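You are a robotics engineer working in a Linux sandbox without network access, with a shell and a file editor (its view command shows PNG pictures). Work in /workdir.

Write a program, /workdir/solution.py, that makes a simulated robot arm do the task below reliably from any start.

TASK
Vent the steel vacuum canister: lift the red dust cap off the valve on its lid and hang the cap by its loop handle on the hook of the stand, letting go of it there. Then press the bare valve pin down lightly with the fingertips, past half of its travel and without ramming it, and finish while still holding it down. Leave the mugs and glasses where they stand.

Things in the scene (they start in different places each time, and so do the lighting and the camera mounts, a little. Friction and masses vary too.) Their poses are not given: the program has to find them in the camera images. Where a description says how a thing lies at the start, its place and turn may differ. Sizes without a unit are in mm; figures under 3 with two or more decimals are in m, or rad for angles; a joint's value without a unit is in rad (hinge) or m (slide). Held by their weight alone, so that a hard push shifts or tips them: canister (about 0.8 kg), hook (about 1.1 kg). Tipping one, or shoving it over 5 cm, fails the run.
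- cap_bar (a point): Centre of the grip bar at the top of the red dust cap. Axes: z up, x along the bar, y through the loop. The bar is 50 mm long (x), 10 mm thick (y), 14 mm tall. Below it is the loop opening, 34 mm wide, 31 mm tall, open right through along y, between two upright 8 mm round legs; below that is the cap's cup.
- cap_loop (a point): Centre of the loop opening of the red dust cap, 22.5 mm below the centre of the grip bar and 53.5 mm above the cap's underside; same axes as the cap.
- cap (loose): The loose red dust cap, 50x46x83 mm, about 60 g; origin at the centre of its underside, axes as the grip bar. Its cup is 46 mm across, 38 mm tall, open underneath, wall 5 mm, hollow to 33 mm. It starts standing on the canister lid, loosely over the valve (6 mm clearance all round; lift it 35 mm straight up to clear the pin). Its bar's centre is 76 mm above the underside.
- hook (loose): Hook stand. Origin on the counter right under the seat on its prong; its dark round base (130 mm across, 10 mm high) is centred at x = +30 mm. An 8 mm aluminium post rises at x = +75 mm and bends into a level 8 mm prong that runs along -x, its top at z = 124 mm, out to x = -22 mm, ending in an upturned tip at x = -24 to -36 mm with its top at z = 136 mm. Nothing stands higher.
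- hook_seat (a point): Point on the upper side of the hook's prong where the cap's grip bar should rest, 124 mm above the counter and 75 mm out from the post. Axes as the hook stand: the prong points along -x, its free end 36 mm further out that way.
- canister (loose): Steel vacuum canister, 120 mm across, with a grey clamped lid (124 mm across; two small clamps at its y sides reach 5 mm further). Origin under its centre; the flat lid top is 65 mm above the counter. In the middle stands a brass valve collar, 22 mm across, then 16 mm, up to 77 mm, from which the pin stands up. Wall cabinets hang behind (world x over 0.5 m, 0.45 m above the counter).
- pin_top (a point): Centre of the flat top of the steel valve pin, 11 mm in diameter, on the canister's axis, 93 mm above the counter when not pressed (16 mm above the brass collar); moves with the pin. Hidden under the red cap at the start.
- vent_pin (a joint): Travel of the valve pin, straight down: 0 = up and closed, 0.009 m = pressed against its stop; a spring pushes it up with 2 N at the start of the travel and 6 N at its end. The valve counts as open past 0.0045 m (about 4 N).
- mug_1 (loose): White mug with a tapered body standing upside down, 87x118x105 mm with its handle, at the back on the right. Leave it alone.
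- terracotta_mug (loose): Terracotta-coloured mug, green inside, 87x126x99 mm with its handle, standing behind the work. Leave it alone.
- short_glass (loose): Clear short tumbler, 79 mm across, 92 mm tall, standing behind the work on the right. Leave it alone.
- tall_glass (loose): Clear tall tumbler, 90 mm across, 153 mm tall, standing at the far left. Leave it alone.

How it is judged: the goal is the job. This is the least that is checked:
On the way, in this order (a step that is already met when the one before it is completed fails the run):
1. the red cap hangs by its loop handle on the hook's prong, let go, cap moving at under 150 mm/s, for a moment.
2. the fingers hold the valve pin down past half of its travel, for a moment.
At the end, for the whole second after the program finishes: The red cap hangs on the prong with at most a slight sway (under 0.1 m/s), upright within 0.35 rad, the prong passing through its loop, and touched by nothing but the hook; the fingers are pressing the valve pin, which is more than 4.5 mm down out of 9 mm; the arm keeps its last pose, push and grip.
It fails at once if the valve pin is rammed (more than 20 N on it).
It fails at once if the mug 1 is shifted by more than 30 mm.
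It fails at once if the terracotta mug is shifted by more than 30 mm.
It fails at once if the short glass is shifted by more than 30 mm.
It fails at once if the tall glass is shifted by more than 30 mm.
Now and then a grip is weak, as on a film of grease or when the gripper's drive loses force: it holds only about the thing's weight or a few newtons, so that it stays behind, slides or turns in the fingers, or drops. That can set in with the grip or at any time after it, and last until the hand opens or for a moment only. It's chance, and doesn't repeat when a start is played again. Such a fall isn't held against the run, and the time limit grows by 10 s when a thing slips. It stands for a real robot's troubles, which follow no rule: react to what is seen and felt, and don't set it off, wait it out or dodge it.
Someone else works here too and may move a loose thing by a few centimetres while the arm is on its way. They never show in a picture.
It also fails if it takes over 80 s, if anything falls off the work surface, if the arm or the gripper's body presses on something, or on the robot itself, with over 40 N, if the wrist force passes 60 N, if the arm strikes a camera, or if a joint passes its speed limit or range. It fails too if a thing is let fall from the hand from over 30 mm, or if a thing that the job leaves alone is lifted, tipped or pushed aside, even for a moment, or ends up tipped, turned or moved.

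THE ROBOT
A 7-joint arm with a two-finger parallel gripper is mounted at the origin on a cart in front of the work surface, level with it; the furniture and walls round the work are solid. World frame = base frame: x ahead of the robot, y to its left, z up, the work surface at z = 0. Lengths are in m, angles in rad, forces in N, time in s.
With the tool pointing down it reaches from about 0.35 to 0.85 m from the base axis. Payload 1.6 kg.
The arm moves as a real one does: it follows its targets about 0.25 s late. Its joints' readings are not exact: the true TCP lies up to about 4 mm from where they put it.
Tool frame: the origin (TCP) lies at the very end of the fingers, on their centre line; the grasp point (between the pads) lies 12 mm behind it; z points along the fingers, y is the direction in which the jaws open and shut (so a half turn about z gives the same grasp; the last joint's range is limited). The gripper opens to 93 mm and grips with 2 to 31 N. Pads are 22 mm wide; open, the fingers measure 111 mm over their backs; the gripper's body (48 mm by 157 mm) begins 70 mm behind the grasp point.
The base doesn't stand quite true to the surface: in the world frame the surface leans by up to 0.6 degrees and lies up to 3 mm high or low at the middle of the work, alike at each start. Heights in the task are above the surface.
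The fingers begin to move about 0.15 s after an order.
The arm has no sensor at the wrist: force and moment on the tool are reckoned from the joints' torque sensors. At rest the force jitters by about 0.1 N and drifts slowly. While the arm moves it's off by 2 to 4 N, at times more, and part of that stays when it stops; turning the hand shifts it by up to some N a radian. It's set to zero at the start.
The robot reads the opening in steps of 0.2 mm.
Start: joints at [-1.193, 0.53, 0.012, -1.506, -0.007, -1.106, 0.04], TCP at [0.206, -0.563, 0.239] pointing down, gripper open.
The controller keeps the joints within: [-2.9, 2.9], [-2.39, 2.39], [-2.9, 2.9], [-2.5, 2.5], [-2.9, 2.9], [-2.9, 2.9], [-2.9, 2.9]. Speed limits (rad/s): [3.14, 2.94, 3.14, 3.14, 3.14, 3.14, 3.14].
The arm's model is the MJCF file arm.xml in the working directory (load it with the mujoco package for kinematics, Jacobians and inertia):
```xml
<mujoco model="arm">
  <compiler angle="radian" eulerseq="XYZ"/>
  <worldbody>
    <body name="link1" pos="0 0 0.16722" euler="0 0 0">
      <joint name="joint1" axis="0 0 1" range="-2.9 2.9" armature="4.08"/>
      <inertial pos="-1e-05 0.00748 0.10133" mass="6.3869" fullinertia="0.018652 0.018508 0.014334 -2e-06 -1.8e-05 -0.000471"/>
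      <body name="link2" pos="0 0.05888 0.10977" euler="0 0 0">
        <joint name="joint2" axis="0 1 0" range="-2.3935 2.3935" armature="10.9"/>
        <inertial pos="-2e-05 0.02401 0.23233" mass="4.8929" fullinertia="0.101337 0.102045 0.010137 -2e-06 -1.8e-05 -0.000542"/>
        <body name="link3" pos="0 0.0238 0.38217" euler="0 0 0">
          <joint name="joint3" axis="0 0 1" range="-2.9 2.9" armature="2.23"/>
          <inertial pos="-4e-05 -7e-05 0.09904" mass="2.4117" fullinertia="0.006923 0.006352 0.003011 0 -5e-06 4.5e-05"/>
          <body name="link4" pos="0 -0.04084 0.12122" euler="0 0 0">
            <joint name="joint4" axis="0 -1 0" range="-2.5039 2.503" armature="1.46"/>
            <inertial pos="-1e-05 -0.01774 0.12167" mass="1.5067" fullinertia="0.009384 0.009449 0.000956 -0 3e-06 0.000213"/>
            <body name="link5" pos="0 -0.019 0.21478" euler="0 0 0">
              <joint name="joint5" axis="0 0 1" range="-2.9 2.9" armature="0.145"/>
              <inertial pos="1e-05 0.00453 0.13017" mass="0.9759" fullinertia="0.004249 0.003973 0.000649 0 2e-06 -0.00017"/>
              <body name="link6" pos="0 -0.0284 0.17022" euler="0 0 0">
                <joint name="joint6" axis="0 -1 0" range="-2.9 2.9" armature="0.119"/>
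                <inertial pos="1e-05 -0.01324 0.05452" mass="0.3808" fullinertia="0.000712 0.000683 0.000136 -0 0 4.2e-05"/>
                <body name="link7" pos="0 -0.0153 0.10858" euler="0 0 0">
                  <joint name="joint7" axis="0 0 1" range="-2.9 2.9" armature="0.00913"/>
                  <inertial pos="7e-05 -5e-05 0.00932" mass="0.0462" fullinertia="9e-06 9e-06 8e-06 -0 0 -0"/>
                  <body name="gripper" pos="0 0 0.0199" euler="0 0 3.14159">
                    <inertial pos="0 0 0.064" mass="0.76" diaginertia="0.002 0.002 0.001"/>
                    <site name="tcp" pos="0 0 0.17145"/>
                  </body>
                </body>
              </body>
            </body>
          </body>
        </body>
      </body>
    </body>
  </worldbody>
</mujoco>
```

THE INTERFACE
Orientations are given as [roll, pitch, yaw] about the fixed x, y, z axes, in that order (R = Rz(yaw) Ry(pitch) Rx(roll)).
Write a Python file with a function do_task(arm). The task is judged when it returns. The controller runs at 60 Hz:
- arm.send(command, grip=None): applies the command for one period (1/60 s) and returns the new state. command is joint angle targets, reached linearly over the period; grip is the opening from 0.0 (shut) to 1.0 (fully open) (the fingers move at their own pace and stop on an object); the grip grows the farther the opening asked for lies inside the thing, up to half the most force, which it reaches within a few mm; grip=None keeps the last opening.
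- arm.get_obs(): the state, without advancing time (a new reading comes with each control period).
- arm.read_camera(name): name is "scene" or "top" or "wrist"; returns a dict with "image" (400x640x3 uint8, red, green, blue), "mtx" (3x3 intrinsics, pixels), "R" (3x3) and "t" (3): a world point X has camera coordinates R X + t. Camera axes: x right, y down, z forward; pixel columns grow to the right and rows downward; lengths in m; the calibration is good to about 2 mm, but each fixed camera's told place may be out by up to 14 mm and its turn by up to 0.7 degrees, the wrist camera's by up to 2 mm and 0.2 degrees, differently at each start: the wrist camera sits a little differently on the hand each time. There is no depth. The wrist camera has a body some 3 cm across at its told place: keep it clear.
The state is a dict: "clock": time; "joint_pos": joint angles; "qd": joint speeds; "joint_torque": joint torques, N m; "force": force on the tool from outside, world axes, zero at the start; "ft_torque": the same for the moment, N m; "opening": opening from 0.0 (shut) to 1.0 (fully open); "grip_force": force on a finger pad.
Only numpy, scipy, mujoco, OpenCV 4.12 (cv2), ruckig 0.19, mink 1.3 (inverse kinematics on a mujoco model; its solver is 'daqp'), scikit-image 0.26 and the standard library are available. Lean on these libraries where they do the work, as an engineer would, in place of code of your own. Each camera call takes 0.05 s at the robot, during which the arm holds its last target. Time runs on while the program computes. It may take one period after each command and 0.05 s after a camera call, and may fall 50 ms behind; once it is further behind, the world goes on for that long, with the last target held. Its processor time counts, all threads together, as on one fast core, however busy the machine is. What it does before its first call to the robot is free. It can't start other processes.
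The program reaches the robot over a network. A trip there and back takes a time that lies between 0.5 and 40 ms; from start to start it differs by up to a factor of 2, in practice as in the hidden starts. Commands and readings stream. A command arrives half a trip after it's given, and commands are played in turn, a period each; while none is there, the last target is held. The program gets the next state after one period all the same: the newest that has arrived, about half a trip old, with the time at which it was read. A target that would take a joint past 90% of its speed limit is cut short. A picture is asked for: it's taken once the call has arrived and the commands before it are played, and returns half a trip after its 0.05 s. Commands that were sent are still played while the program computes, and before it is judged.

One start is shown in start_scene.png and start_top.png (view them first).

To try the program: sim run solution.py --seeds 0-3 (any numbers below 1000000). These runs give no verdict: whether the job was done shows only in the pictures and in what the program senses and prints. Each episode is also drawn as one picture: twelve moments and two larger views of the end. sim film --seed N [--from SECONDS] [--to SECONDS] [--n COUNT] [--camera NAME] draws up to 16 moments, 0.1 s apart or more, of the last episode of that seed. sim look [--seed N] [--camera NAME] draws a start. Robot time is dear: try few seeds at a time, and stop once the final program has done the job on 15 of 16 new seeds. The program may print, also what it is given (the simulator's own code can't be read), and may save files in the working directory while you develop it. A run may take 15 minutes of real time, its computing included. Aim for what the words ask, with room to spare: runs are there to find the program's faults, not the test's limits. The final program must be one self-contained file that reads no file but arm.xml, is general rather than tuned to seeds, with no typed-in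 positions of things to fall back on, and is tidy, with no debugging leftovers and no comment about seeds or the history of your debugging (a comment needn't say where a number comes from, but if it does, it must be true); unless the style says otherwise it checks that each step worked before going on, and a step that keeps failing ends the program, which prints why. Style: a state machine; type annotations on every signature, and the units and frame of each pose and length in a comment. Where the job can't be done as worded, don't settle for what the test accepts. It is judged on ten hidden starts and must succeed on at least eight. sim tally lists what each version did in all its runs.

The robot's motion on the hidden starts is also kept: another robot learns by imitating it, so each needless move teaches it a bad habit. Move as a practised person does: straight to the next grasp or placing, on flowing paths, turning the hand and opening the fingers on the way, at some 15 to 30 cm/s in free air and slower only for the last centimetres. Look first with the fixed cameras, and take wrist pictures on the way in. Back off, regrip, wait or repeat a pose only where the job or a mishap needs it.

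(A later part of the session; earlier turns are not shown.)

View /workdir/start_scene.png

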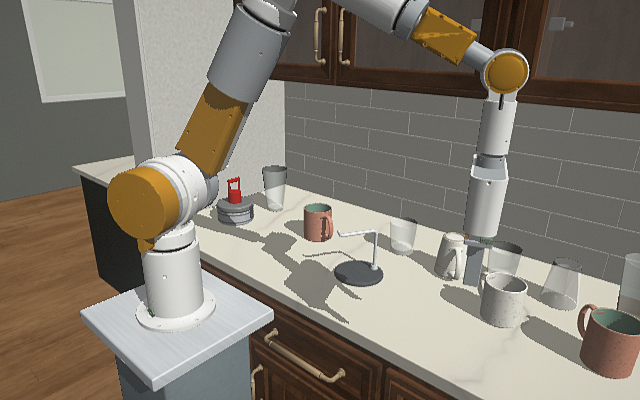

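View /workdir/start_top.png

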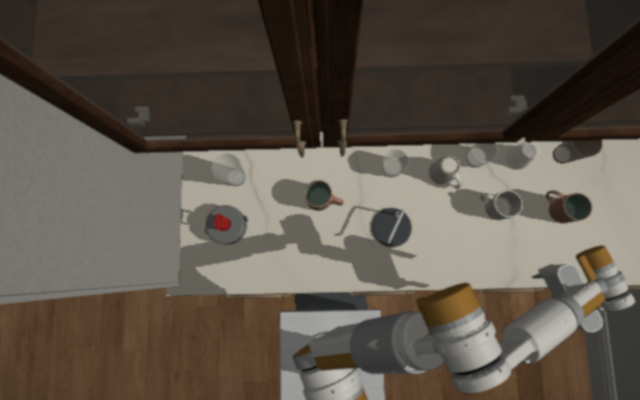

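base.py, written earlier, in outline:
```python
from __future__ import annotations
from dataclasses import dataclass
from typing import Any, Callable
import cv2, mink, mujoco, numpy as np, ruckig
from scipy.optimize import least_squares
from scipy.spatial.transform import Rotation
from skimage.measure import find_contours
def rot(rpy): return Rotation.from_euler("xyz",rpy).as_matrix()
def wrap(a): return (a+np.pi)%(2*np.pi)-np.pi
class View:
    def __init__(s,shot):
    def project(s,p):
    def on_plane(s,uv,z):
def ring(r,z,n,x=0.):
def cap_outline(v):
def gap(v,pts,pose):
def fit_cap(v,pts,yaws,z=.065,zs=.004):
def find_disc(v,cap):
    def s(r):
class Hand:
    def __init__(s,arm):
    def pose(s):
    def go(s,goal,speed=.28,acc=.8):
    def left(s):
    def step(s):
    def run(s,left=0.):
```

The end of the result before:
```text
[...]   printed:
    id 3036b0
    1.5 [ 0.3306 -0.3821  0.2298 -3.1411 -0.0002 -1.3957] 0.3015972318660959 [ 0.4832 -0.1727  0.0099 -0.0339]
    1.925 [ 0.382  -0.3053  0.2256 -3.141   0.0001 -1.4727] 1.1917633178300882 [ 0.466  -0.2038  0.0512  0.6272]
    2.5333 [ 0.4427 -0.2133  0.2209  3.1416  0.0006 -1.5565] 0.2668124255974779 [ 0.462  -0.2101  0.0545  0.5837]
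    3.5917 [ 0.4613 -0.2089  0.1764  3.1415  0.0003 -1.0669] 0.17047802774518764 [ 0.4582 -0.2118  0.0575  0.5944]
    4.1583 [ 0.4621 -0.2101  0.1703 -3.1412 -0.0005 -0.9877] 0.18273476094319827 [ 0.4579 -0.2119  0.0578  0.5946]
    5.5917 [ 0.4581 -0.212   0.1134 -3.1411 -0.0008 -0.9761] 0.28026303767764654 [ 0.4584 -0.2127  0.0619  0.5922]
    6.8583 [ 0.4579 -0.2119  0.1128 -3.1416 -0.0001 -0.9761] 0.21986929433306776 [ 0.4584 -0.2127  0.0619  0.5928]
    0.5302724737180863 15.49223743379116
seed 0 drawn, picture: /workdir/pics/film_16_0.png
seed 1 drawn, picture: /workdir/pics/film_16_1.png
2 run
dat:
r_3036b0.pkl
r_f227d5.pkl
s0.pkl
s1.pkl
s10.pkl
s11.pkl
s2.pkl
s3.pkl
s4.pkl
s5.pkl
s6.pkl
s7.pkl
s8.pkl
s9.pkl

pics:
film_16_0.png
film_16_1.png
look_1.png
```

```bash
cd /workdir; cat > v.py <<'E'
import pickle,sys,cv2,numpy as np
log,pics=pickle.load(open(f'dat/r_{sys.argv[1]}.pkl','rb'))
ims=[]
for n,c,o,tag,k in pics:
    if n!='wrist':continue
    im=c['image'][...,::-1].copy();cv2.putText(im,f"{tag} {o['clock']:.1f}",(5,20),0,.7,(0,255,0),2);ims.append(cv2.resize(im,(480,300),interpolation=cv2.INTER_AREA))
while len(ims)%4: ims.append(ims[0]*0)
cv2.imwrite(sys.argv[2],np.vstack([np.hstack(ims[i:i+4]) for i in range(0,len(ims),4)]))
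E
python v.py f227d5 a.png; python v.py 3036b0 b.png; python -c "import matplotlib"
```

View /workdir/a.png

View /workdir/b.png

View /workdir/pics/film_16_1.png

```text
Traceback (most recent call last):
  File "<string>", line 1, in <module>
    import matplotlib
ModuleNotFoundError: No module named 'matplotlib'
```

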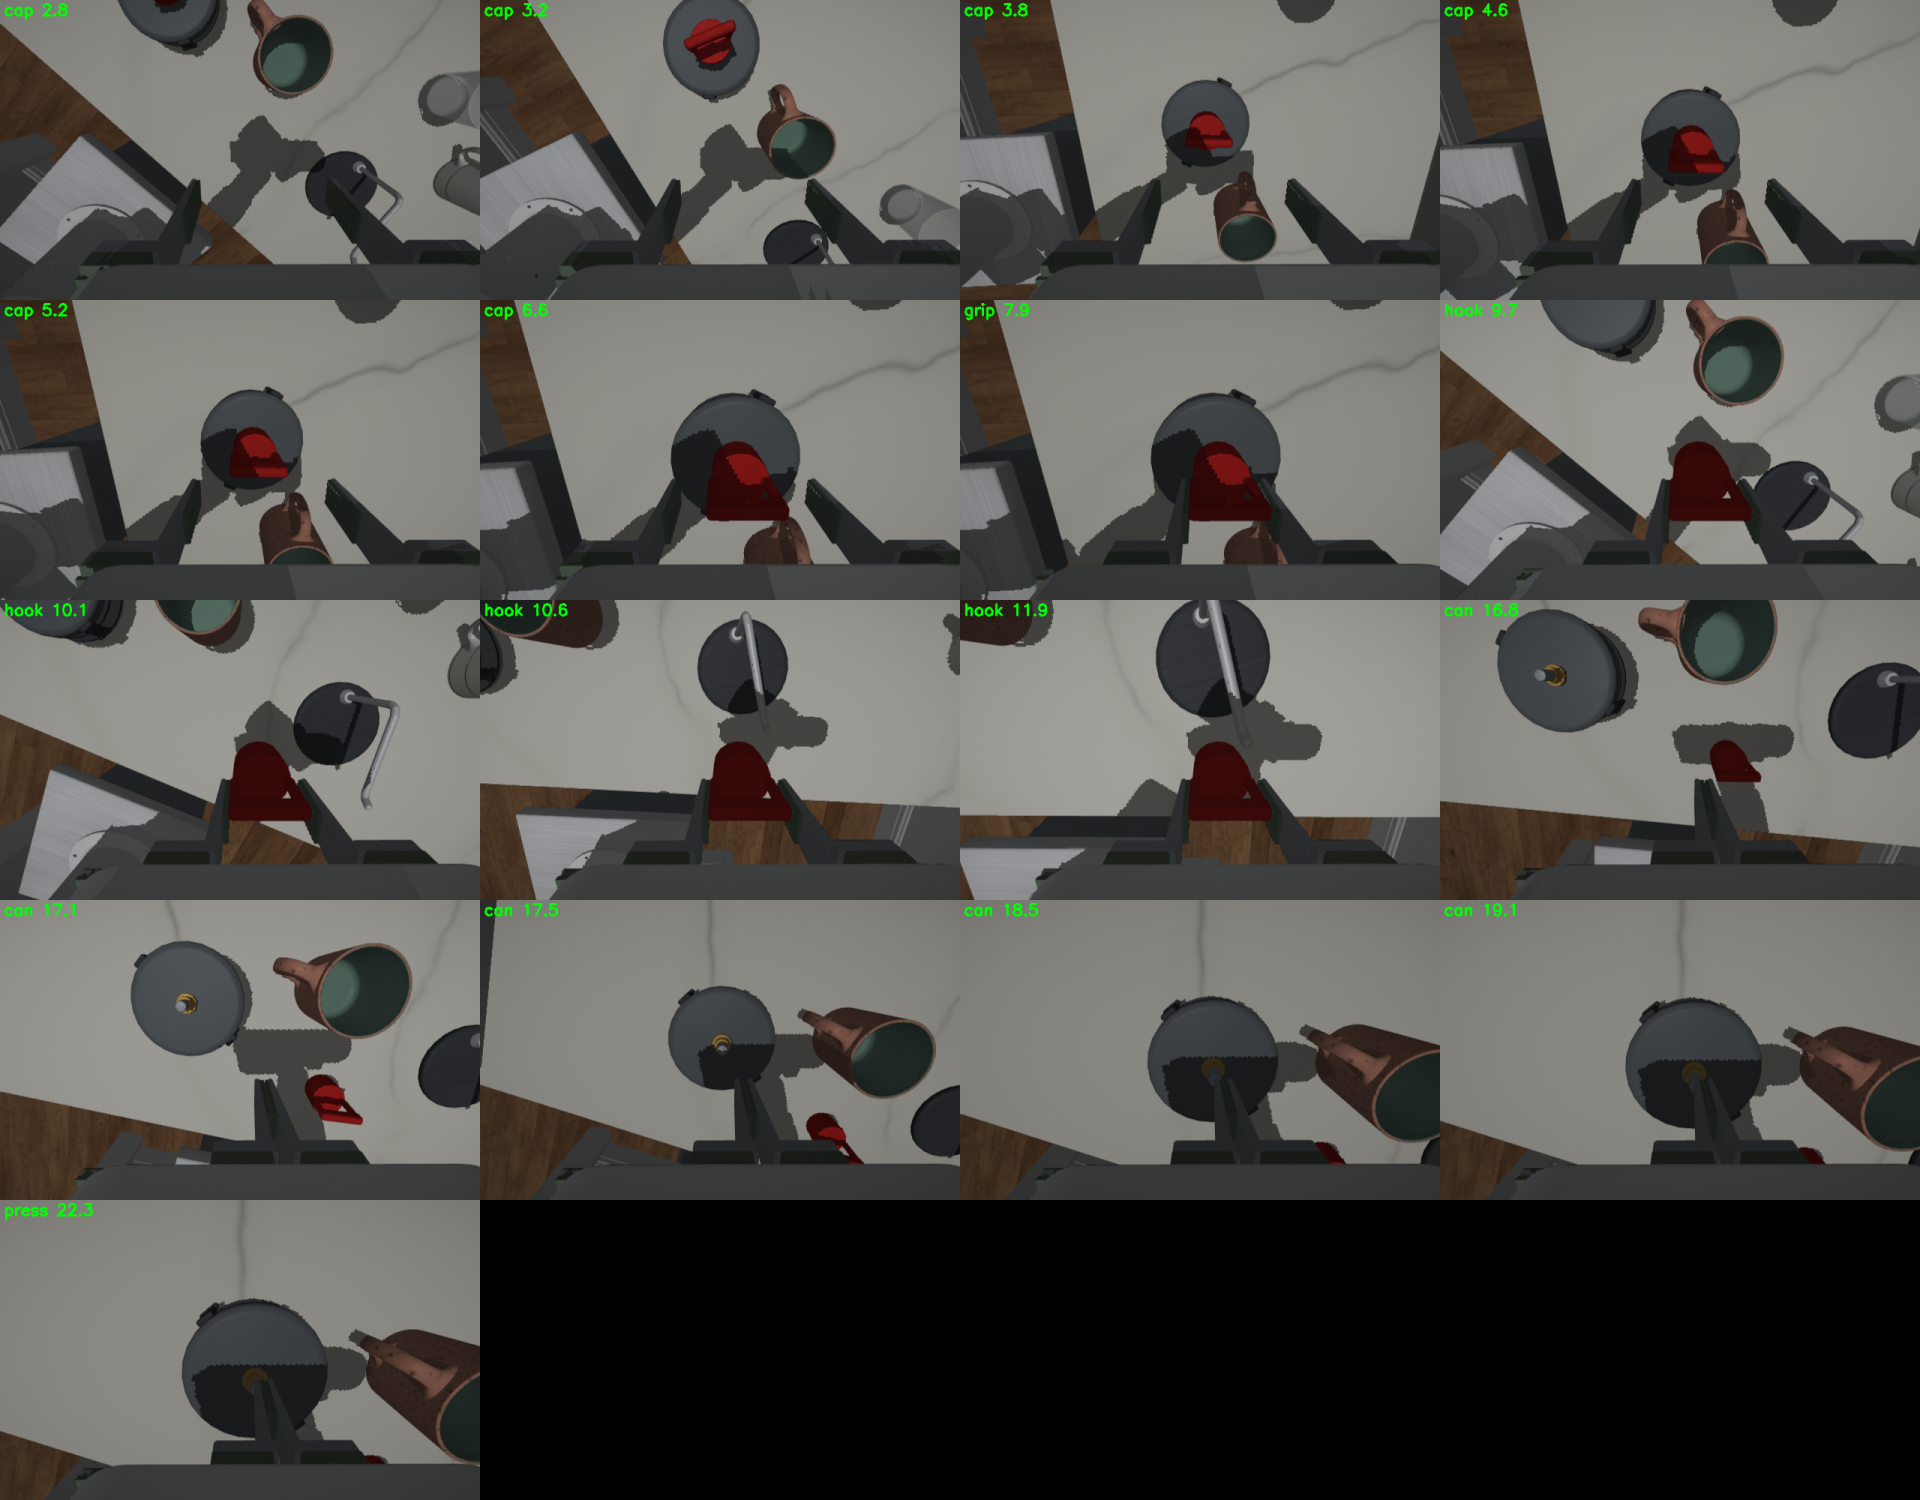

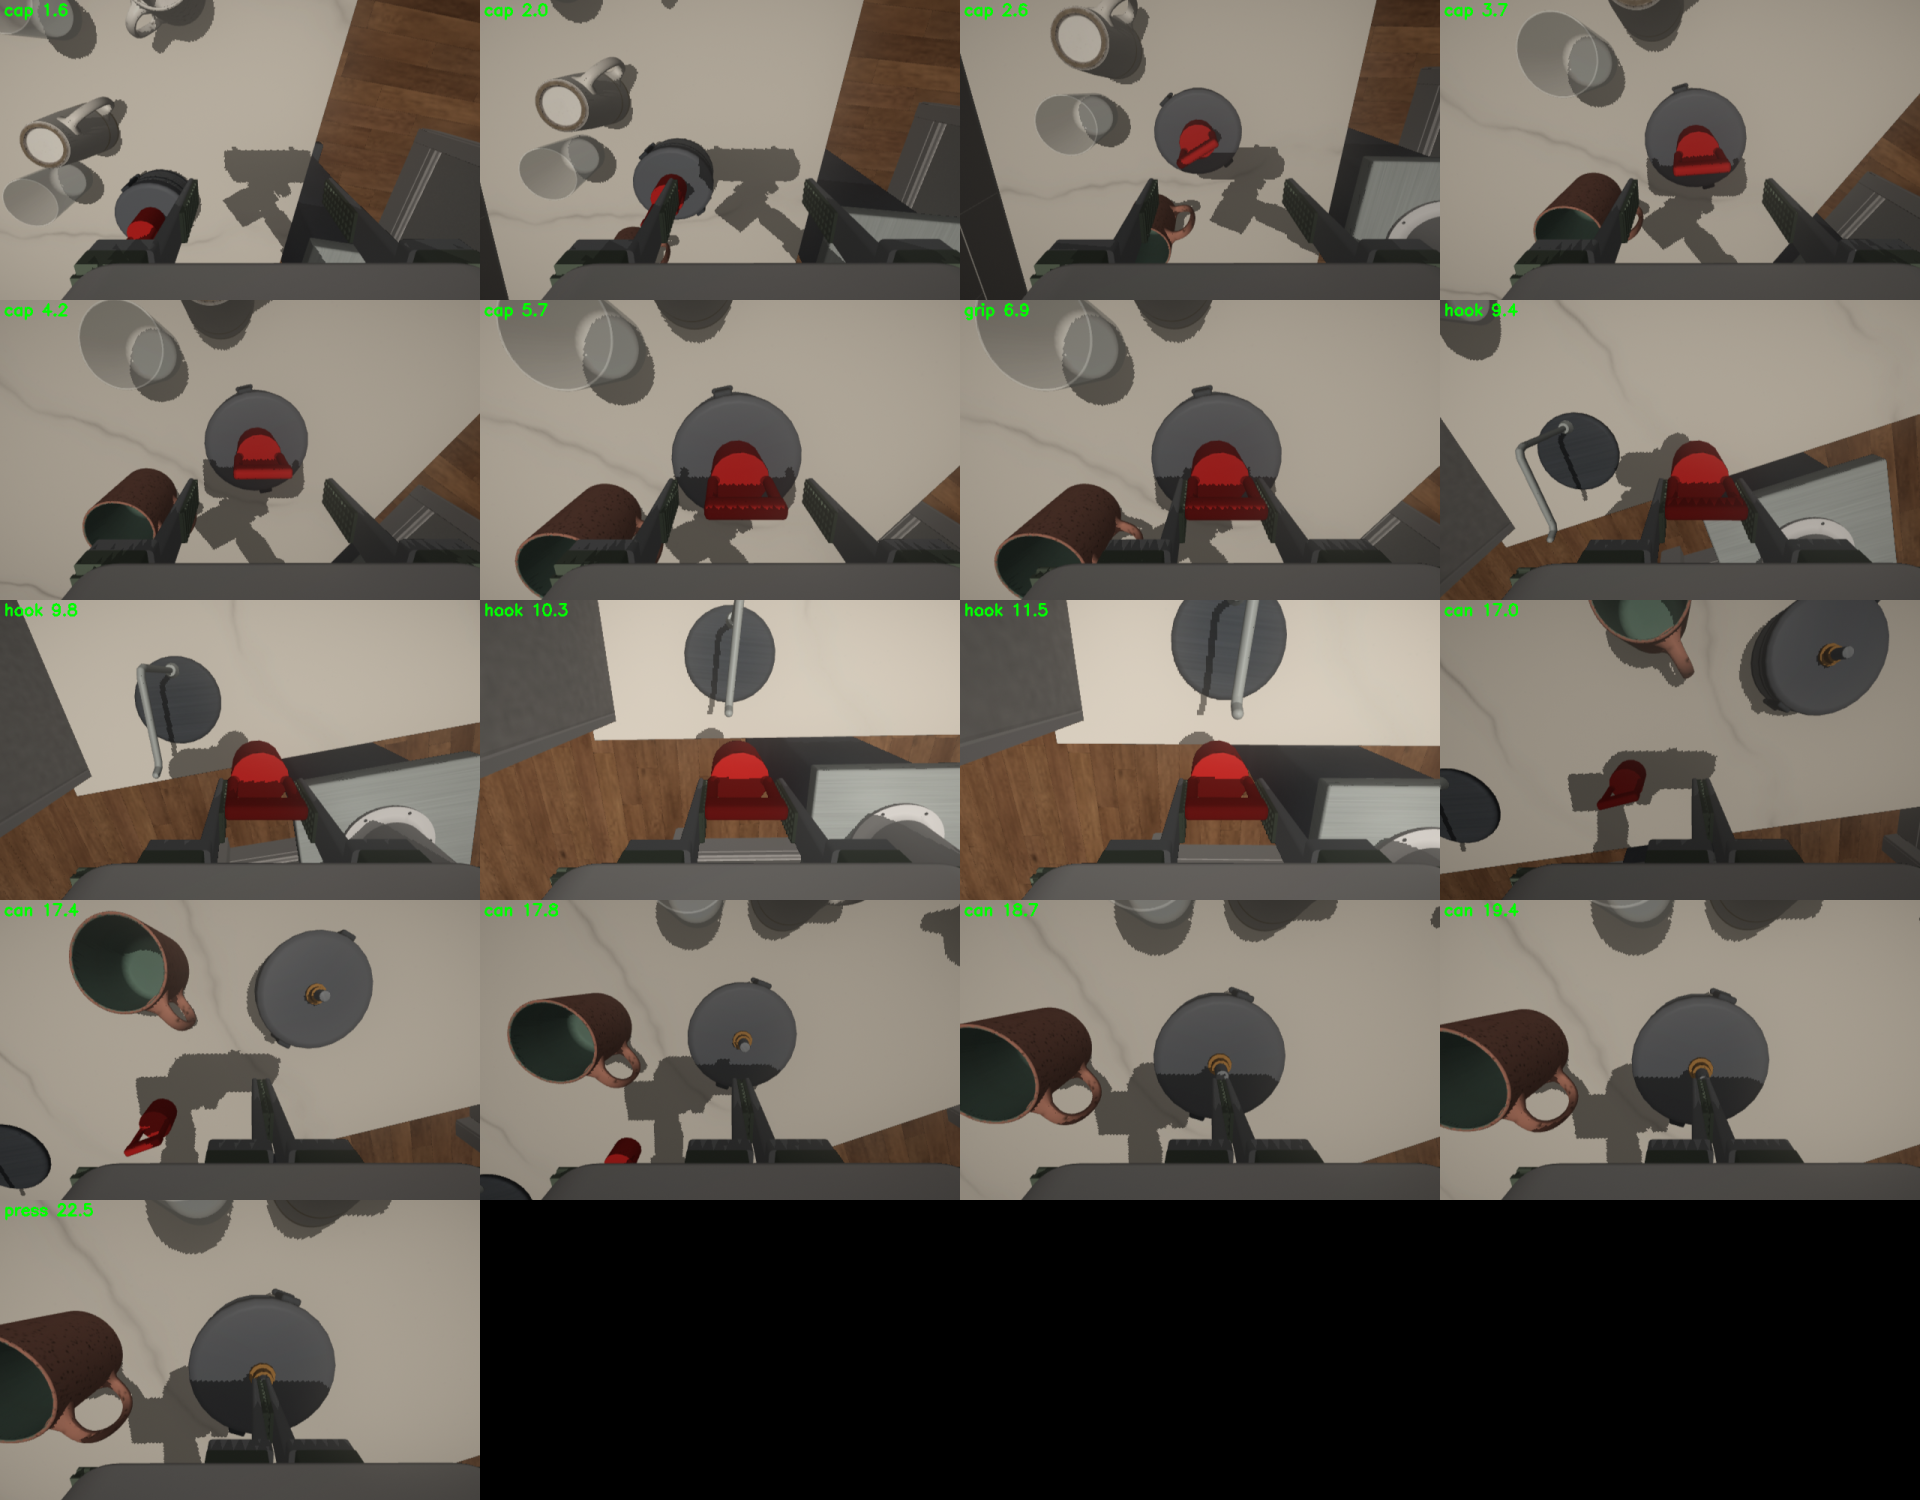

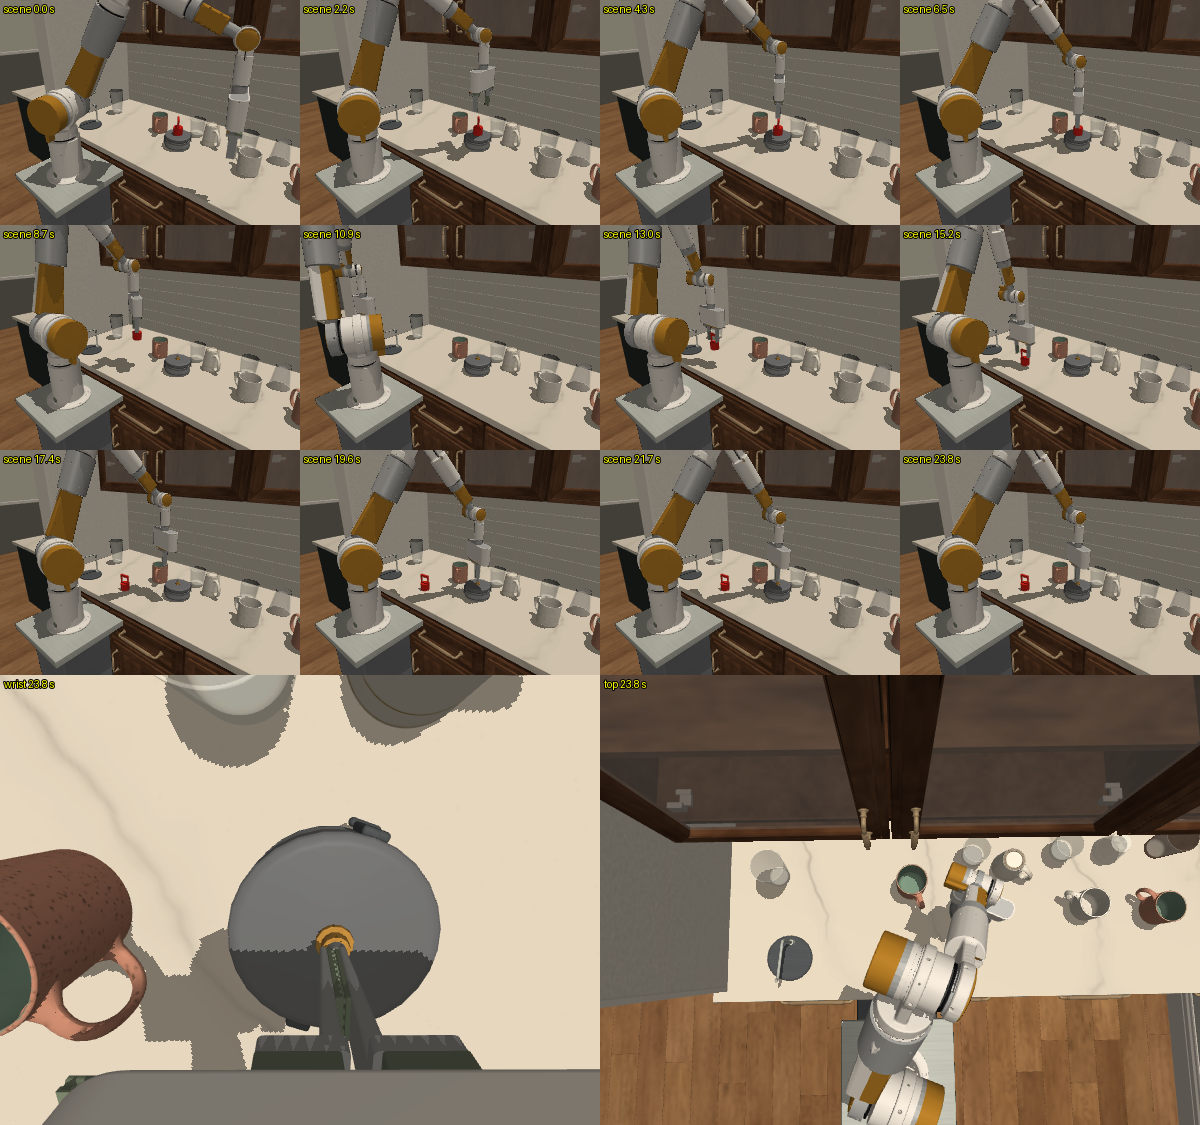

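```bash
cd /workdir; cat > f.py <<'E'
from base import *
import pickle,sys
np.set_printoptions(precision=2,suppress=True,linewidth=200)
m=mujoco.MjModel.from_xml_path('arm.xml');da=mujoco.MjData(m)
def fk(q): da.qpos[:]=q;mujoco.mj_kinematics(m,da);return da.site_xpos[0]*1000
log,pics=pickle.load(open(f'dat/r_{sys.argv[1]}.pkl','rb'))
for i,(q,g,o,tag) in enumerate(log):
    if tag in sys.argv[3:] and i%int(sys.argv[2])==0: print(tag,'%.2f'%o['clock'],fk(q),fk(o['joint_pos']),o['force'],'%.1f %.1f'%(o['opening']*93,o['grip_force']))
E
python f.py f227d5 12 cap grip lift hook put can; python f.py f227d5 4 press;python f.py 3036b0 4 press
cat > t2.py <<'E'
from base import *
import pickle
ims=[]
for nm in('f227d5','3036b0'):
  log,pics=pickle.load(open(f'dat/r_{nm}.pkl','rb'))
  for k in(5,7,11):
    v=View(pics[k][1]);p=cap_outline(v);c,x=fit_cap(v,p,[-.6,0,.6,1.5],z=.065 if k<9 else .14,zs=.02)
    u0=(p.mean(0)-[80,70]).astype(int);im=v.image[u0[1]:u0[1]+140,u0[0]:u0[0]+160,::-1];im=(255*(im/255)**.6).astype(np.uint8);im=cv2.resize(im,None,fx=4,fy=4,interpolation=cv2.INTER_NEAREST)
    for part in CAP_PARTS:
        uv=v.project(part@rot([0,0,x[3]]).T+x[:3]);cv2.polylines(im,[cv2.convexHull(((uv-u0+.5)*4).astype(np.int32))],True,(0,255,0))
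    for q in p: cv2.circle(im,tuple(((q-u0+.5)*4).astype(int)),1,(255,255,0),-1)
    ims.append(im)
cv2.imwrite('a.png',np.vstack([np.hstack(ims[:3]),np.hstack(ims[3:])]))
E
python t2.py
```

View /workdir/a.png

```text
cap 0.23 [ 206.14 -563.18  238.32] [ 206.13 -563.19  238.33] [-0.02 -0.04 -0.01] 93.0 0.0
cap 0.43 [ 208.56 -555.23  238.12] [ 205.94 -562.85  238.45] [ 0.04 -0.32 -0.07] 93.0 0.0
cap 0.63 [ 219.51 -519.25  237.23] [ 208.11 -556.85  237.56] [-0.33 -1.69 -0.53] 93.0 0.0
cap 0.83 [ 235.61 -466.33  235.93] [ 217.45 -527.07  236.83] [-2.49 -0.08  1.17] 93.0 0.0
cap 1.03 [ 251.91 -412.78  234.6 ] [ 232.64 -479.4   236.69] [-2.93 -0.06 -0.01] 93.0 0.0
cap 1.23 [ 268.2  -359.22  233.28] [ 248.97 -426.78  235.78] [-4.49 -1.82 -1.16] 93.0 0.0
cap 1.43 [ 284.5  -305.66  231.96] [ 265.31 -373.29  234.46] [-6.95 -0.84 -0.6 ] 93.0 0.0
cap 1.63 [ 300.8  -252.1   230.63] [ 281.61 -319.71  233.1 ] [-7.23 -2.81 -0.59] 93.0 0.0
cap 1.83 [ 317.1  -198.54  229.31] [ 297.88 -266.17  231.74] [-9.12 -3.76 -0.64] 93.0 0.0
cap 2.03 [ 333.4  -144.98  227.99] [ 314.1  -212.71  230.37] [-10.49  -4.34  -1.64] 93.0 0.0
cap 2.23 [349.69 -91.42 226.66] [ 330.3  -159.34  229.02] [-12.84  -6.61  -1.01] 93.0 0.0
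cap 2.43 [365.99 -37.86 225.34] [ 346.49 -106.03  227.7 ] [-11.77  -8.63  -0.38] 93.0 0.0
cap 2.63 [382.29  15.7  224.02] [361.5  -52.63 226.24] [-10.09 -11.12  -1.06] 93.0 0.0
cap 2.90 [398.59  69.26 222.69] [382.58  15.53 224.45] [ -9.57 -12.5   -0.6 ] 93.0 0.0
cap 3.10 [414.86 122.73 221.37] [394.73  57.24 223.66] [ -8.97 -14.05  -0.99] 93.0 0.0
cap 3.43 [427.64 164.73 220.33] [413.51 120.86 221.5 ] [-10.22 -16.34  -1.44] 93.0 0.0
cap 3.63 [431.68 177.99 220.  ] [424.35 153.57 221.29] [ -7.58 -17.35  -2.08] 93.0 0.0
cap 3.97 [431.35 178.05 218.07] [430.91 176.08 220.07] [ -7.93 -16.93  -0.9 ] 93.0 0.0
cap 4.17 [427.14 176.63 196.69] [432.11 177.77 218.81] [ -7.57 -15.69   0.1 ] 93.0 0.0
cap 4.37 [422.51 175.06 173.14] [428.56 176.93 201.57] [ -7.86 -16.25  -1.65] 93.0 0.0
cap 4.63 [421.89 174.85 170.  ] [422.39 174.82 174.82] [ -8.03 -15.76   0.27] 93.0 0.0
cap 4.83 [421.89 174.85 170.  ] [422.32 174.99 171.35] [ -7.91 -15.82   0.3 ] 93.0 0.0
cap 5.03 [421.89 174.85 170.  ] [422.15 174.97 170.61] [ -8.04 -15.81   0.13] 93.0 0.0
cap 5.30 [421.9  174.84 168.02] [421.96 174.88 170.11] [ -8.1  -16.01   0.28] 93.0 0.0
cap 5.50 [422.01 174.77 150.81] [422.32 175.04 168.15] [ -8.05 -16.29   0.35] 93.0 0.0
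cap 5.70 [422.14 174.68 130.81] [422.11 174.95 154.49] [ -7.45 -16.78  -0.51] 93.0 0.0
cap 5.90 [422.25 174.6  113.14] [421.91 174.86 135.15] [ -7.08 -16.14   0.23] 93.0 0.0
cap 6.10 [422.27 174.59 110.76] [421.66 174.74 117.82] [ -7.22 -14.09  -1.35] 93.0 0.0
cap 6.30 [422.27 174.59 110.76] [422.09 174.82 112.09] [ -6.75 -15.05  -1.03] 93.0 0.0
cap 6.50 [422.27 174.59 110.76] [422.49 174.8  111.57] [ -6.76 -15.02  -0.59] 93.0 0.0
grip 6.77 [422.27 174.59 110.76] [422.33 174.63 110.92] [ -6.81 -14.69  -0.71] 93.0 0.0
grip 6.97 [422.27 174.59 110.76] [422.23 174.58 110.82] [ -8.99 -14.22   1.51] 50.8 1.3
grip 7.17 [422.27 174.59 110.76] [422.34 174.61 110.81] [ -6.95 -14.46  -0.42] 49.3 15.5
grip 7.37 [422.27 174.59 110.76] [422.35 174.61 110.81] [ -6.92 -14.43   0.18] 49.3 15.5
grip 7.57 [422.27 174.59 110.76] [422.35 174.61 110.8 ] [ -6.81 -14.48   0.35] 49.3 15.5
grip 7.77 [422.27 174.59 110.76] [422.35 174.61 110.8 ] [ -6.77 -14.46   0.31] 49.3 15.5
lift 8.03 [422.27 174.59 113.58] [422.35 174.61 110.79] [ -6.72 -14.44   1.03] 49.3 15.5
lift 8.23 [422.27 174.59 137.2 ] [420.69 173.85 112.26] [ -7.33 -15.18  -2.11] 49.3 15.5
lift 8.43 [422.27 174.59 167.1 ] [421.76 174.34 131.51] [ -8.1  -16.03  -1.95] 49.3 15.5
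hook 8.63 [420.71 168.17 185.22] [422.66 174.73 160.03] [ -7.84 -16.16  -2.79] 49.3 15.5
hook 8.83 [412.41 134.09 187.21] [421.96 169.33 180.48] [ -7.37 -13.83  -1.87] 49.3 15.5
hook 9.03 [399.43  80.78 189.11] [414.48 140.77 185.52] [ -8.93 -15.33  -1.5 ] 49.3 15.5
hook 9.23 [386.2   26.41 191.04] [403.22  92.89 188.43] [ -9.88 -12.81  -1.11] 49.3 15.5
hook 9.43 [372.96 -27.97 192.98] [390.48  39.62 190.71] [-11.82 -11.46  -1.78] 49.3 15.5
hook 9.63 [359.72 -82.35 194.92] [377.32 -14.43 192.68] [-11.17  -9.85  -1.49] 49.3 15.5
hook 9.90 [ 346.49 -136.73  196.86] [361.68 -77.38 194.86] [-11.37  -7.82   0.17] 49.3 15.5
hook 10.17 [ 333.69 -189.32  198.73] [ 345.41 -140.16  197.01] [-9.68 -5.8  -1.88] 49.3 15.5
hook 10.37 [ 326.14 -220.31  199.83] [ 335.42 -178.79  198.36] [-11.02  -4.74  -0.5 ] 49.3 15.5
hook 10.63 [ 325. -225.  200.] [ 325.81 -216.84  199.42] [-9.47 -3.99 -0.85] 49.3 15.5
hook 10.83 [ 324.41 -225.    191.7 ] [ 324.84 -223.26  199.82] [-9.87 -2.9   0.13] 49.3 15.5
hook 11.03 [ 322.12 -225.    159.62] [ 325.97 -225.28  193.74] [-9.69 -3.44 -0.24] 49.3 15.5
hook 11.23 [ 320.23 -225.    133.21] [ 323.38 -225.1   167.2 ] [-10.88  -4.11  -1.39] 49.3 15.5
hook 11.43 [ 320. -225.  130.] [ 320.27 -224.44  140.01] [-10.15  -3.49  -1.97] 49.3 15.5
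hook 11.63 [ 320. -225.  130.] [ 320.18 -224.86  131.92] [-10.4   -3.12  -0.7 ] 49.3 15.5
put 11.90 [ 320.   -224.97  130.  ] [ 320.33 -225.16  130.8 ] [-9.41 -3.28 -1.05] 49.3 15.5
put 12.10 [ 320.53 -214.76  130.  ] [ 320.04 -225.    130.2 ] [-9.26 -3.52 -1.12] 49.3 15.5
put 12.30 [ 322.58 -174.76  130.  ] [ 320.14 -216.5   129.35] [-10.7   -4.11  -1.86] 49.3 15.5
put 12.50 [ 325.43 -119.21  130.  ] [ 322.49 -183.37  129.7 ] [-8.05 -4.62 -1.09] 49.3 15.5
put 12.70 [328.19 -65.37 130.  ] [ 325.79 -132.67  130.07] [-9.8  -4.56 -1.45] 49.3 15.5
put 12.90 [329.78 -34.38 130.  ] [328.57 -79.96 130.21] [-10.13  -5.23  -1.43] 49.3 15.5
put 13.10 [330. -30. 130.] [329.69 -43.94 130.18] [-9.14 -3.54 -1.17] 49.3 15.5
put 13.30 [330.   -30.   122.23] [330.05 -32.44 130.  ] [-10.39  -5.88  -1.58] 49.3 15.5
put 13.50 [330.   -30.   102.48] [330.87 -30.74 124.25] [-11.68  -3.66   0.22] 49.3 15.5
put 13.70 [330.   -30.    82.48] [329.97 -30.21 106.51] [-10.12  -4.88  -0.75] 49.3 15.5
put 13.90 [330.   -30.    63.02] [329.76 -30.12  86.89] [-10.86  -2.25   0.36] 49.3 15.5
put 14.10 [330. -30.  57.] [329.33 -30.09  67.72] [-10.7   -3.05  -0.14] 49.3 15.5
put 14.30 [330. -30.  57.] [329.31 -30.04  58.6 ] [-11.06  -3.4   -0.18] 49.3 15.5
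put 14.50 [330. -30.  57.] [330.41 -30.01  57.94] [-10.97  -3.83  -0.08] 49.3 15.5
put 14.70 [330. -30.  57.] [330.25 -29.99  57.38] [-10.83  -3.93   0.14] 52.8 0.0
put 14.90 [330. -30.  57.] [330.15 -30.    57.13] [-10.73  -4.03   0.18] 74.0 0.0
put 15.10 [330. -30.  57.] [330.07 -29.99  57.04] [-10.75  -3.93   0.27] 74.5 0.0
put 15.30 [330.   -30.    63.61] [329.99 -29.99  57.02] [-10.83  -4.12   0.29] 74.5 0.0
put 15.50 [330.   -30.    97.63] [327.63 -29.92  61.82] [-11.37  -4.38  -1.82] 74.5 0.0
put 15.70 [330.   -30.   140.61] [328.75 -29.96  89.15] [-8.44 -2.49 -1.39] 74.5 0.0
put 15.90 [330.   -30.   159.28] [330.82 -30.01 129.17] [-10.86  -2.62  -1.45] 74.5 0.0
can 16.10 [330.34 -29.24 160.  ] [331.13 -30.06 153.84] [-10.05  -2.79  -1.39] 74.5 0.0
can 16.30 [338.31 -11.57 160.  ] [330.15 -28.92 158.25] [-10.45  -3.99  -1.32] 46.6 0.0
can 16.50 [358.2   32.54 160.  ] [336.83 -14.82 159.6 ] [-9.65 -4.57 -1.43] 2.2 0.0
can 16.70 [381.23  83.58 160.  ] [354.06  21.49 159.92] [-12.31  -4.67  -1.  ] 0.5 0.0
can 16.97 [403.92 133.91 160.  ] [379.19  77.87 159.41] [-11.9   -7.95  -1.16] 0.5 0.0
can 17.23 [419.07 167.5  160.  ] [404.16 132.51 159.4 ] [-11.3   -7.44  -0.68] 0.5 0.0
can 17.43 [422.27 174.59 160.  ] [415.56 159.11 159.66] [-11.58  -8.94  -1.01] 0.5 0.0
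can 17.69 [422.27 174.59 154.99] [421.28 172.26 159.88] [-13.2   -9.12  -3.15] 0.5 0.0
can 17.89 [422.27 174.59 135.81] [423.29 174.35 156.69] [-12.11  -7.32  -2.14] 0.5 0.0
can 18.09 [422.27 174.59 115.81] [422.53 174.39 140.02] [-10.53  -6.81   1.11] 0.5 0.0
can 18.29 [422.27 174.59  99.93] [422.28 174.45 120.4 ] [-10.14  -7.79  -0.28] 0.5 0.0
can 18.56 [422.27 174.59  98.76] [421.83 174.29 101.58] [-10.83  -8.01   1.32] 0.5 0.0
can 18.76 [422.27 174.59  98.76] [422.52 174.65  99.84] [-11.3   -7.64   0.67] 0.5 0.0
can 18.96 [422.27 174.59  98.76] [422.48 174.65  99.29] [-10.65  -8.09   0.58] 0.5 0.0
press 19.16 [422.27 174.59  98.76] [422.34 174.58  98.9 ] [-10.55  -7.97   0.57] 0.5 0.0
press 19.23 [422.27 174.59  98.42] [422.32 174.57  98.86] [-10.5   -7.85   0.57] 0.5 0.0
press 19.29 [422.27 174.59  97.88] [422.32 174.57  98.84] [-10.59  -7.86   0.45] 0.5 0.0
press 19.36 [422.27 174.59  97.35] [422.34 174.58  98.76] [-10.82  -8.04   0.28] 0.5 0.0
press 19.43 [422.27 174.59  96.82] [422.36 174.59  98.55] [-10.61  -7.89   0.37] 0.5 0.0
press 19.49 [422.27 174.59  96.28] [422.34 174.57  98.17] [-10.44  -7.8    0.47] 0.5 0.0
press 19.56 [422.27 174.59  95.75] [422.3  174.56  97.68] [-9.94 -7.39  0.68] 0.5 0.0
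press 19.62 [422.27 174.59  95.22] [422.27 174.55  97.15] [-9.91 -7.13  0.83] 0.5 0.0
press 19.69 [422.27 174.59  94.68] [422.26 174.54  96.62] [-10.1   -7.21   1.23] 0.5 0.0
press 19.76 [422.27 174.59  94.15] [422.26 174.54  96.1 ] [-10.13  -7.1    1.12] 0.5 0.0
press 19.82 [422.27 174.59  93.62] [422.25 174.54  95.58] [-10.24  -7.3    1.04] 0.5 0.0
press 19.89 [422.27 174.59  93.08] [422.27 174.54  95.07] [-10.32  -7.05   1.06] 0.5 0.0
press 19.96 [422.27 174.59  92.55] [422.27 174.55  94.54] [-10.37  -7.     1.28] 0.5 0.0
press 20.02 [422.27 174.59  92.02] [422.27 174.55  94.02] [-10.17  -6.88   1.35] 0.5 0.1
press 20.09 [422.27 174.59  91.48] [422.29 174.57  93.58] [-10.53  -6.7    3.27] 0.5 1.0
press 20.16 [422.27 174.59  90.95] [422.29 174.56  93.09] [-10.62  -6.91   3.42] 0.5 1.1
press 20.23 [422.27 174.59  90.42] [422.28 174.57  92.57] [-10.92  -7.03   3.54] 0.5 1.2
press 20.29 [422.27 174.59  89.88] [422.28 174.56  92.02] [-10.89  -7.25   3.59] 0.5 1.3
press 20.36 [422.27 174.59  89.35] [422.28 174.56  91.48] [-11.01  -7.67   3.74] 0.5 1.4
press 20.43 [422.27 174.59  88.82] [422.29 174.54  90.92] [-10.59  -7.84   3.93] 0.5 1.6
press 20.49 [422.27 174.59  88.28] [422.28 174.55  90.38] [-10.39  -7.85   4.02] 0.5 1.7
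press 20.56 [422.27 174.59  87.75] [422.29 174.55  89.84] [-10.17  -7.97   4.31] 0.5 1.8
press 20.62 [422.27 174.59  87.22] [422.28 174.55  89.31] [-10.17  -7.77   4.38] 0.5 1.9
press 20.69 [422.27 174.59  86.68] [422.28 174.55  88.77] [-10.15  -7.85   4.48] 0.5 2.0
press 20.76 [422.27 174.59  86.15] [422.27 174.55  88.24] [-10.37  -7.76   5.23] 0.5 2.1
press 20.82 [422.27 174.59  85.62] [422.27 174.54  87.7 ] [-10.56  -7.85   5.59] 0.5 2.3
press 20.89 [422.27 174.59  85.08] [422.28 174.55  87.17] [-10.83  -8.     5.49] 0.5 2.4
press 20.96 [422.27 174.59  84.55] [422.27 174.55  86.64] [-10.79  -7.9    5.64] 0.5 2.5
press 21.02 [422.27 174.59  84.02] [422.27 174.54  86.1 ] [-11.04  -7.76   5.96] 0.5 2.6
press 21.09 [422.27 174.59  83.48] [422.27 174.54  85.58] [-11.04  -8.12   6.17] 0.5 2.7
press 21.16 [422.27 174.59  82.95] [422.27 174.54  85.05] [-11.22  -8.08   6.49] 0.5 2.8
press 21.23 [422.27 174.59  85.69] [422.29 174.52  84.61] [-12.12  -7.89  12.65] 0.5 5.7
press 21.29 [422.27 174.59  85.69] [422.33 174.53  84.42] [-13.46  -7.79  18.48] 0.5 8.7
press 21.36 [422.27 174.59  85.69] [422.33 174.52  84.42] [-13.64  -7.81  18.46] 0.5 8.6
press 21.43 [422.27 174.59  85.69] [422.3  174.51  84.57] [-12.53  -7.44  12.8 ] 0.5 5.9
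press 21.49 [422.27 174.59  85.69] [422.29 174.51  84.75] [-11.91  -7.12   7.64] 0.5 3.5
press 21.56 [422.27 174.59  85.69] [422.27 174.51  84.82] [-11.2   -6.93   6.25] 0.5 2.9
press 21.62 [422.27 174.59  85.69] [422.25 174.5   84.86] [-10.88  -6.85   6.16] 0.5 2.9
press 21.69 [422.27 174.59  85.69] [422.23 174.51  84.92] [-10.66  -6.89   6.1 ] 0.5 2.8
press 21.76 [422.27 174.59  85.69] [422.24 174.51  84.98] [-10.47  -6.75   6.03] 0.5 2.8
press 21.82 [422.27 174.59  85.69] [422.24 174.5   85.01] [-10.36  -6.75   6.03] 0.5 2.8
press 21.89 [422.27 174.59  85.69] [422.24 174.51  85.03] [-10.39  -6.77   5.96] 0.5 2.8
press 21.96 [422.27 174.59  85.69] [422.24 174.51  85.03] [-10.33  -6.71   6.03] 0.5 2.8
press 22.02 [422.27 174.59  85.69] [422.23 174.51  85.03] [-10.34  -6.73   6.04] 0.5 2.8
press 22.09 [422.27 174.59  85.69] [422.23 174.51  85.04] [-10.37  -6.72   6.07] 0.5 2.8
press 22.16 [422.27 174.59  85.69] [422.23 174.5   85.04] [-10.37  -6.72   6.04] 0.5 2.8
press 19.43 [ 457.88 -211.93  100.76] [ 457.94 -211.95  100.88] [3.88 3.02 0.65] 0.5 0.0
press 19.49 [ 457.88 -211.93  100.41] [ 457.92 -211.95  100.84] [3.9  2.9  0.72] 0.5 0.0
press 19.56 [ 457.88 -211.93   99.88] [ 457.93 -211.95  100.82] [3.86 2.88 0.68] 0.5 0.0
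press 19.62 [ 457.88 -211.93   99.35] [ 457.94 -211.96  100.73] [3.75 2.9  0.71] 0.5 0.0
press 19.69 [ 457.88 -211.93   98.81] [ 457.95 -211.97  100.49] [3.35 2.82 0.87] 0.5 0.0
press 19.76 [ 457.88 -211.93   98.28] [ 457.93 -211.95  100.09] [3.35 2.82 0.5 ] 0.5 0.0
press 19.82 [ 457.88 -211.93   97.75] [ 457.9  -211.94   99.59] [3.31 2.52 0.51] 0.5 0.0
press 19.89 [ 457.88 -211.93   97.21] [ 457.87 -211.93   99.07] [3.4  2.49 0.31] 0.5 0.0
press 19.96 [ 457.88 -211.93   96.68] [ 457.86 -211.92   98.54] [3.39 2.61 0.56] 0.5 0.0
press 20.02 [ 457.88 -211.93   96.15] [ 457.86 -211.92   98.03] [3.31 2.57 0.46] 0.5 0.0
press 20.09 [ 457.88 -211.93   95.61] [ 457.86 -211.93   97.5 ] [3.09 2.52 0.12] 0.5 0.0
press 20.16 [ 457.88 -211.93   95.08] [ 457.88 -211.93   96.99] [3.24 2.92 0.24] 0.5 0.0
press 20.23 [ 457.88 -211.93   94.55] [ 457.87 -211.93   96.47] [2.89 2.69 0.79] 0.5 0.3
press 20.29 [ 457.88 -211.93   94.01] [ 457.9  -211.95   96.05] [2.48 2.91 2.06] 0.5 1.0
press 20.36 [ 457.88 -211.93   93.48] [ 457.9  -211.95   95.58] [2.13 3.21 1.94] 0.5 1.1
press 20.43 [ 457.88 -211.93   92.95] [ 457.9  -211.95   95.07] [2.58 3.31 1.96] 0.5 1.2
press 20.49 [ 457.88 -211.93   92.41] [ 457.9  -211.96   94.52] [2.47 2.9  2.35] 0.5 1.3
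press 20.56 [ 457.88 -211.93   91.88] [ 457.9  -211.96   93.96] [2.66 2.8  3.04] 0.5 1.4
press 20.62 [ 457.88 -211.93   91.35] [ 457.89 -211.96   93.4 ] [2.56 2.31 3.45] 0.5 1.6
press 20.69 [ 457.88 -211.93   90.81] [ 457.89 -211.96   92.86] [2.25 1.99 4.25] 0.5 1.7
press 20.76 [ 457.88 -211.93   90.28] [ 457.89 -211.96   92.32] [1.9  1.91 4.65] 0.5 1.8
press 20.82 [ 457.88 -211.93   89.75] [ 457.9  -211.96   91.78] [1.89 1.9  4.85] 0.5 1.9
press 20.89 [ 457.88 -211.93   89.21] [ 457.89 -211.97   91.25] [1.81 1.74 4.51] 0.5 2.0
press 20.96 [ 457.88 -211.93   88.68] [ 457.89 -211.98   90.72] [1.79 2.18 4.98] 0.5 2.1
press 21.02 [ 457.88 -211.93   88.15] [ 457.9  -211.98   90.18] [1.9  2.08 5.35] 0.5 2.3
press 21.09 [ 457.88 -211.93   87.61] [ 457.89 -211.97   89.65] [1.89 1.67 5.67] 0.5 2.4
press 21.16 [ 457.88 -211.93   87.08] [ 457.9  -211.98   89.13] [1.98 1.71 5.53] 0.5 2.5
press 21.23 [ 457.88 -211.93   86.55] [ 457.88 -211.99   88.58] [2.2  1.67 5.67] 0.5 2.6
press 21.29 [ 457.88 -211.93   86.01] [ 457.89 -211.98   88.06] [1.98 2.3  5.93] 0.5 2.7
press 21.36 [ 457.88 -211.93   85.48] [ 457.89 -212.     87.55] [1.63 2.1  6.3 ] 0.5 2.8
press 21.43 [ 457.88 -211.93   88.18] [ 457.9  -212.02   87.11] [ 1.1   2.88 11.58] 0.5 5.4
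press 21.49 [ 457.88 -211.93   88.18] [ 457.92 -212.06   86.95] [ 0.21  3.94 16.45] 0.5 7.8
press 21.56 [ 457.88 -211.93   88.18] [ 457.92 -212.05   86.96] [ 0.49  4.11 15.87] 0.5 7.5
press 21.62 [ 457.88 -211.93   88.18] [ 457.9  -212.05   87.11] [ 0.99  3.46 11.15] 0.5 5.2
press 21.69 [ 457.88 -211.93   88.18] [ 457.87 -212.03   87.24] [1.6  3.1  7.53] 0.5 3.3
press 21.76 [ 457.88 -211.93   88.18] [ 457.86 -212.02   87.28] [2.16 2.9  6.54] 0.5 2.9
press 21.82 [ 457.88 -211.93   88.18] [ 457.85 -212.01   87.32] [2.5  2.85 6.55] 0.5 2.9
press 21.89 [ 457.88 -211.93   88.18] [ 457.84 -212.02   87.38] [2.53 2.76 6.5 ] 0.5 2.9
press 21.96 [ 457.88 -211.93   88.18] [ 457.83 -212.02   87.42] [2.48 2.68 6.35] 0.5 2.8
press 22.02 [ 457.88 -211.93   88.18] [ 457.83 -212.01   87.46] [2.56 2.66 6.32] 0.5 2.8
press 22.09 [ 457.88 -211.93   88.18] [ 457.84 -212.02   87.48] [2.61 2.68 6.29] 0.5 2.8
press 22.16 [ 457.88 -211.93   88.18] [ 457.83 -212.02   87.48] [2.64 2.66 6.27] 0.5 2.8
press 22.23 [ 457.88 -211.93   88.18] [ 457.83 -212.01   87.49] [2.67 2.61 6.32] 0.5 2.8
press 22.29 [ 457.88 -211.93   88.18] [ 457.83 -212.01   87.48] [2.66 2.63 6.33] 0.5 2.8
press 22.36 [ 457.88 -211.93   88.18] [ 457.83 -212.01   87.49] [2.66 2.64 6.32] 0.5 2.8
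```

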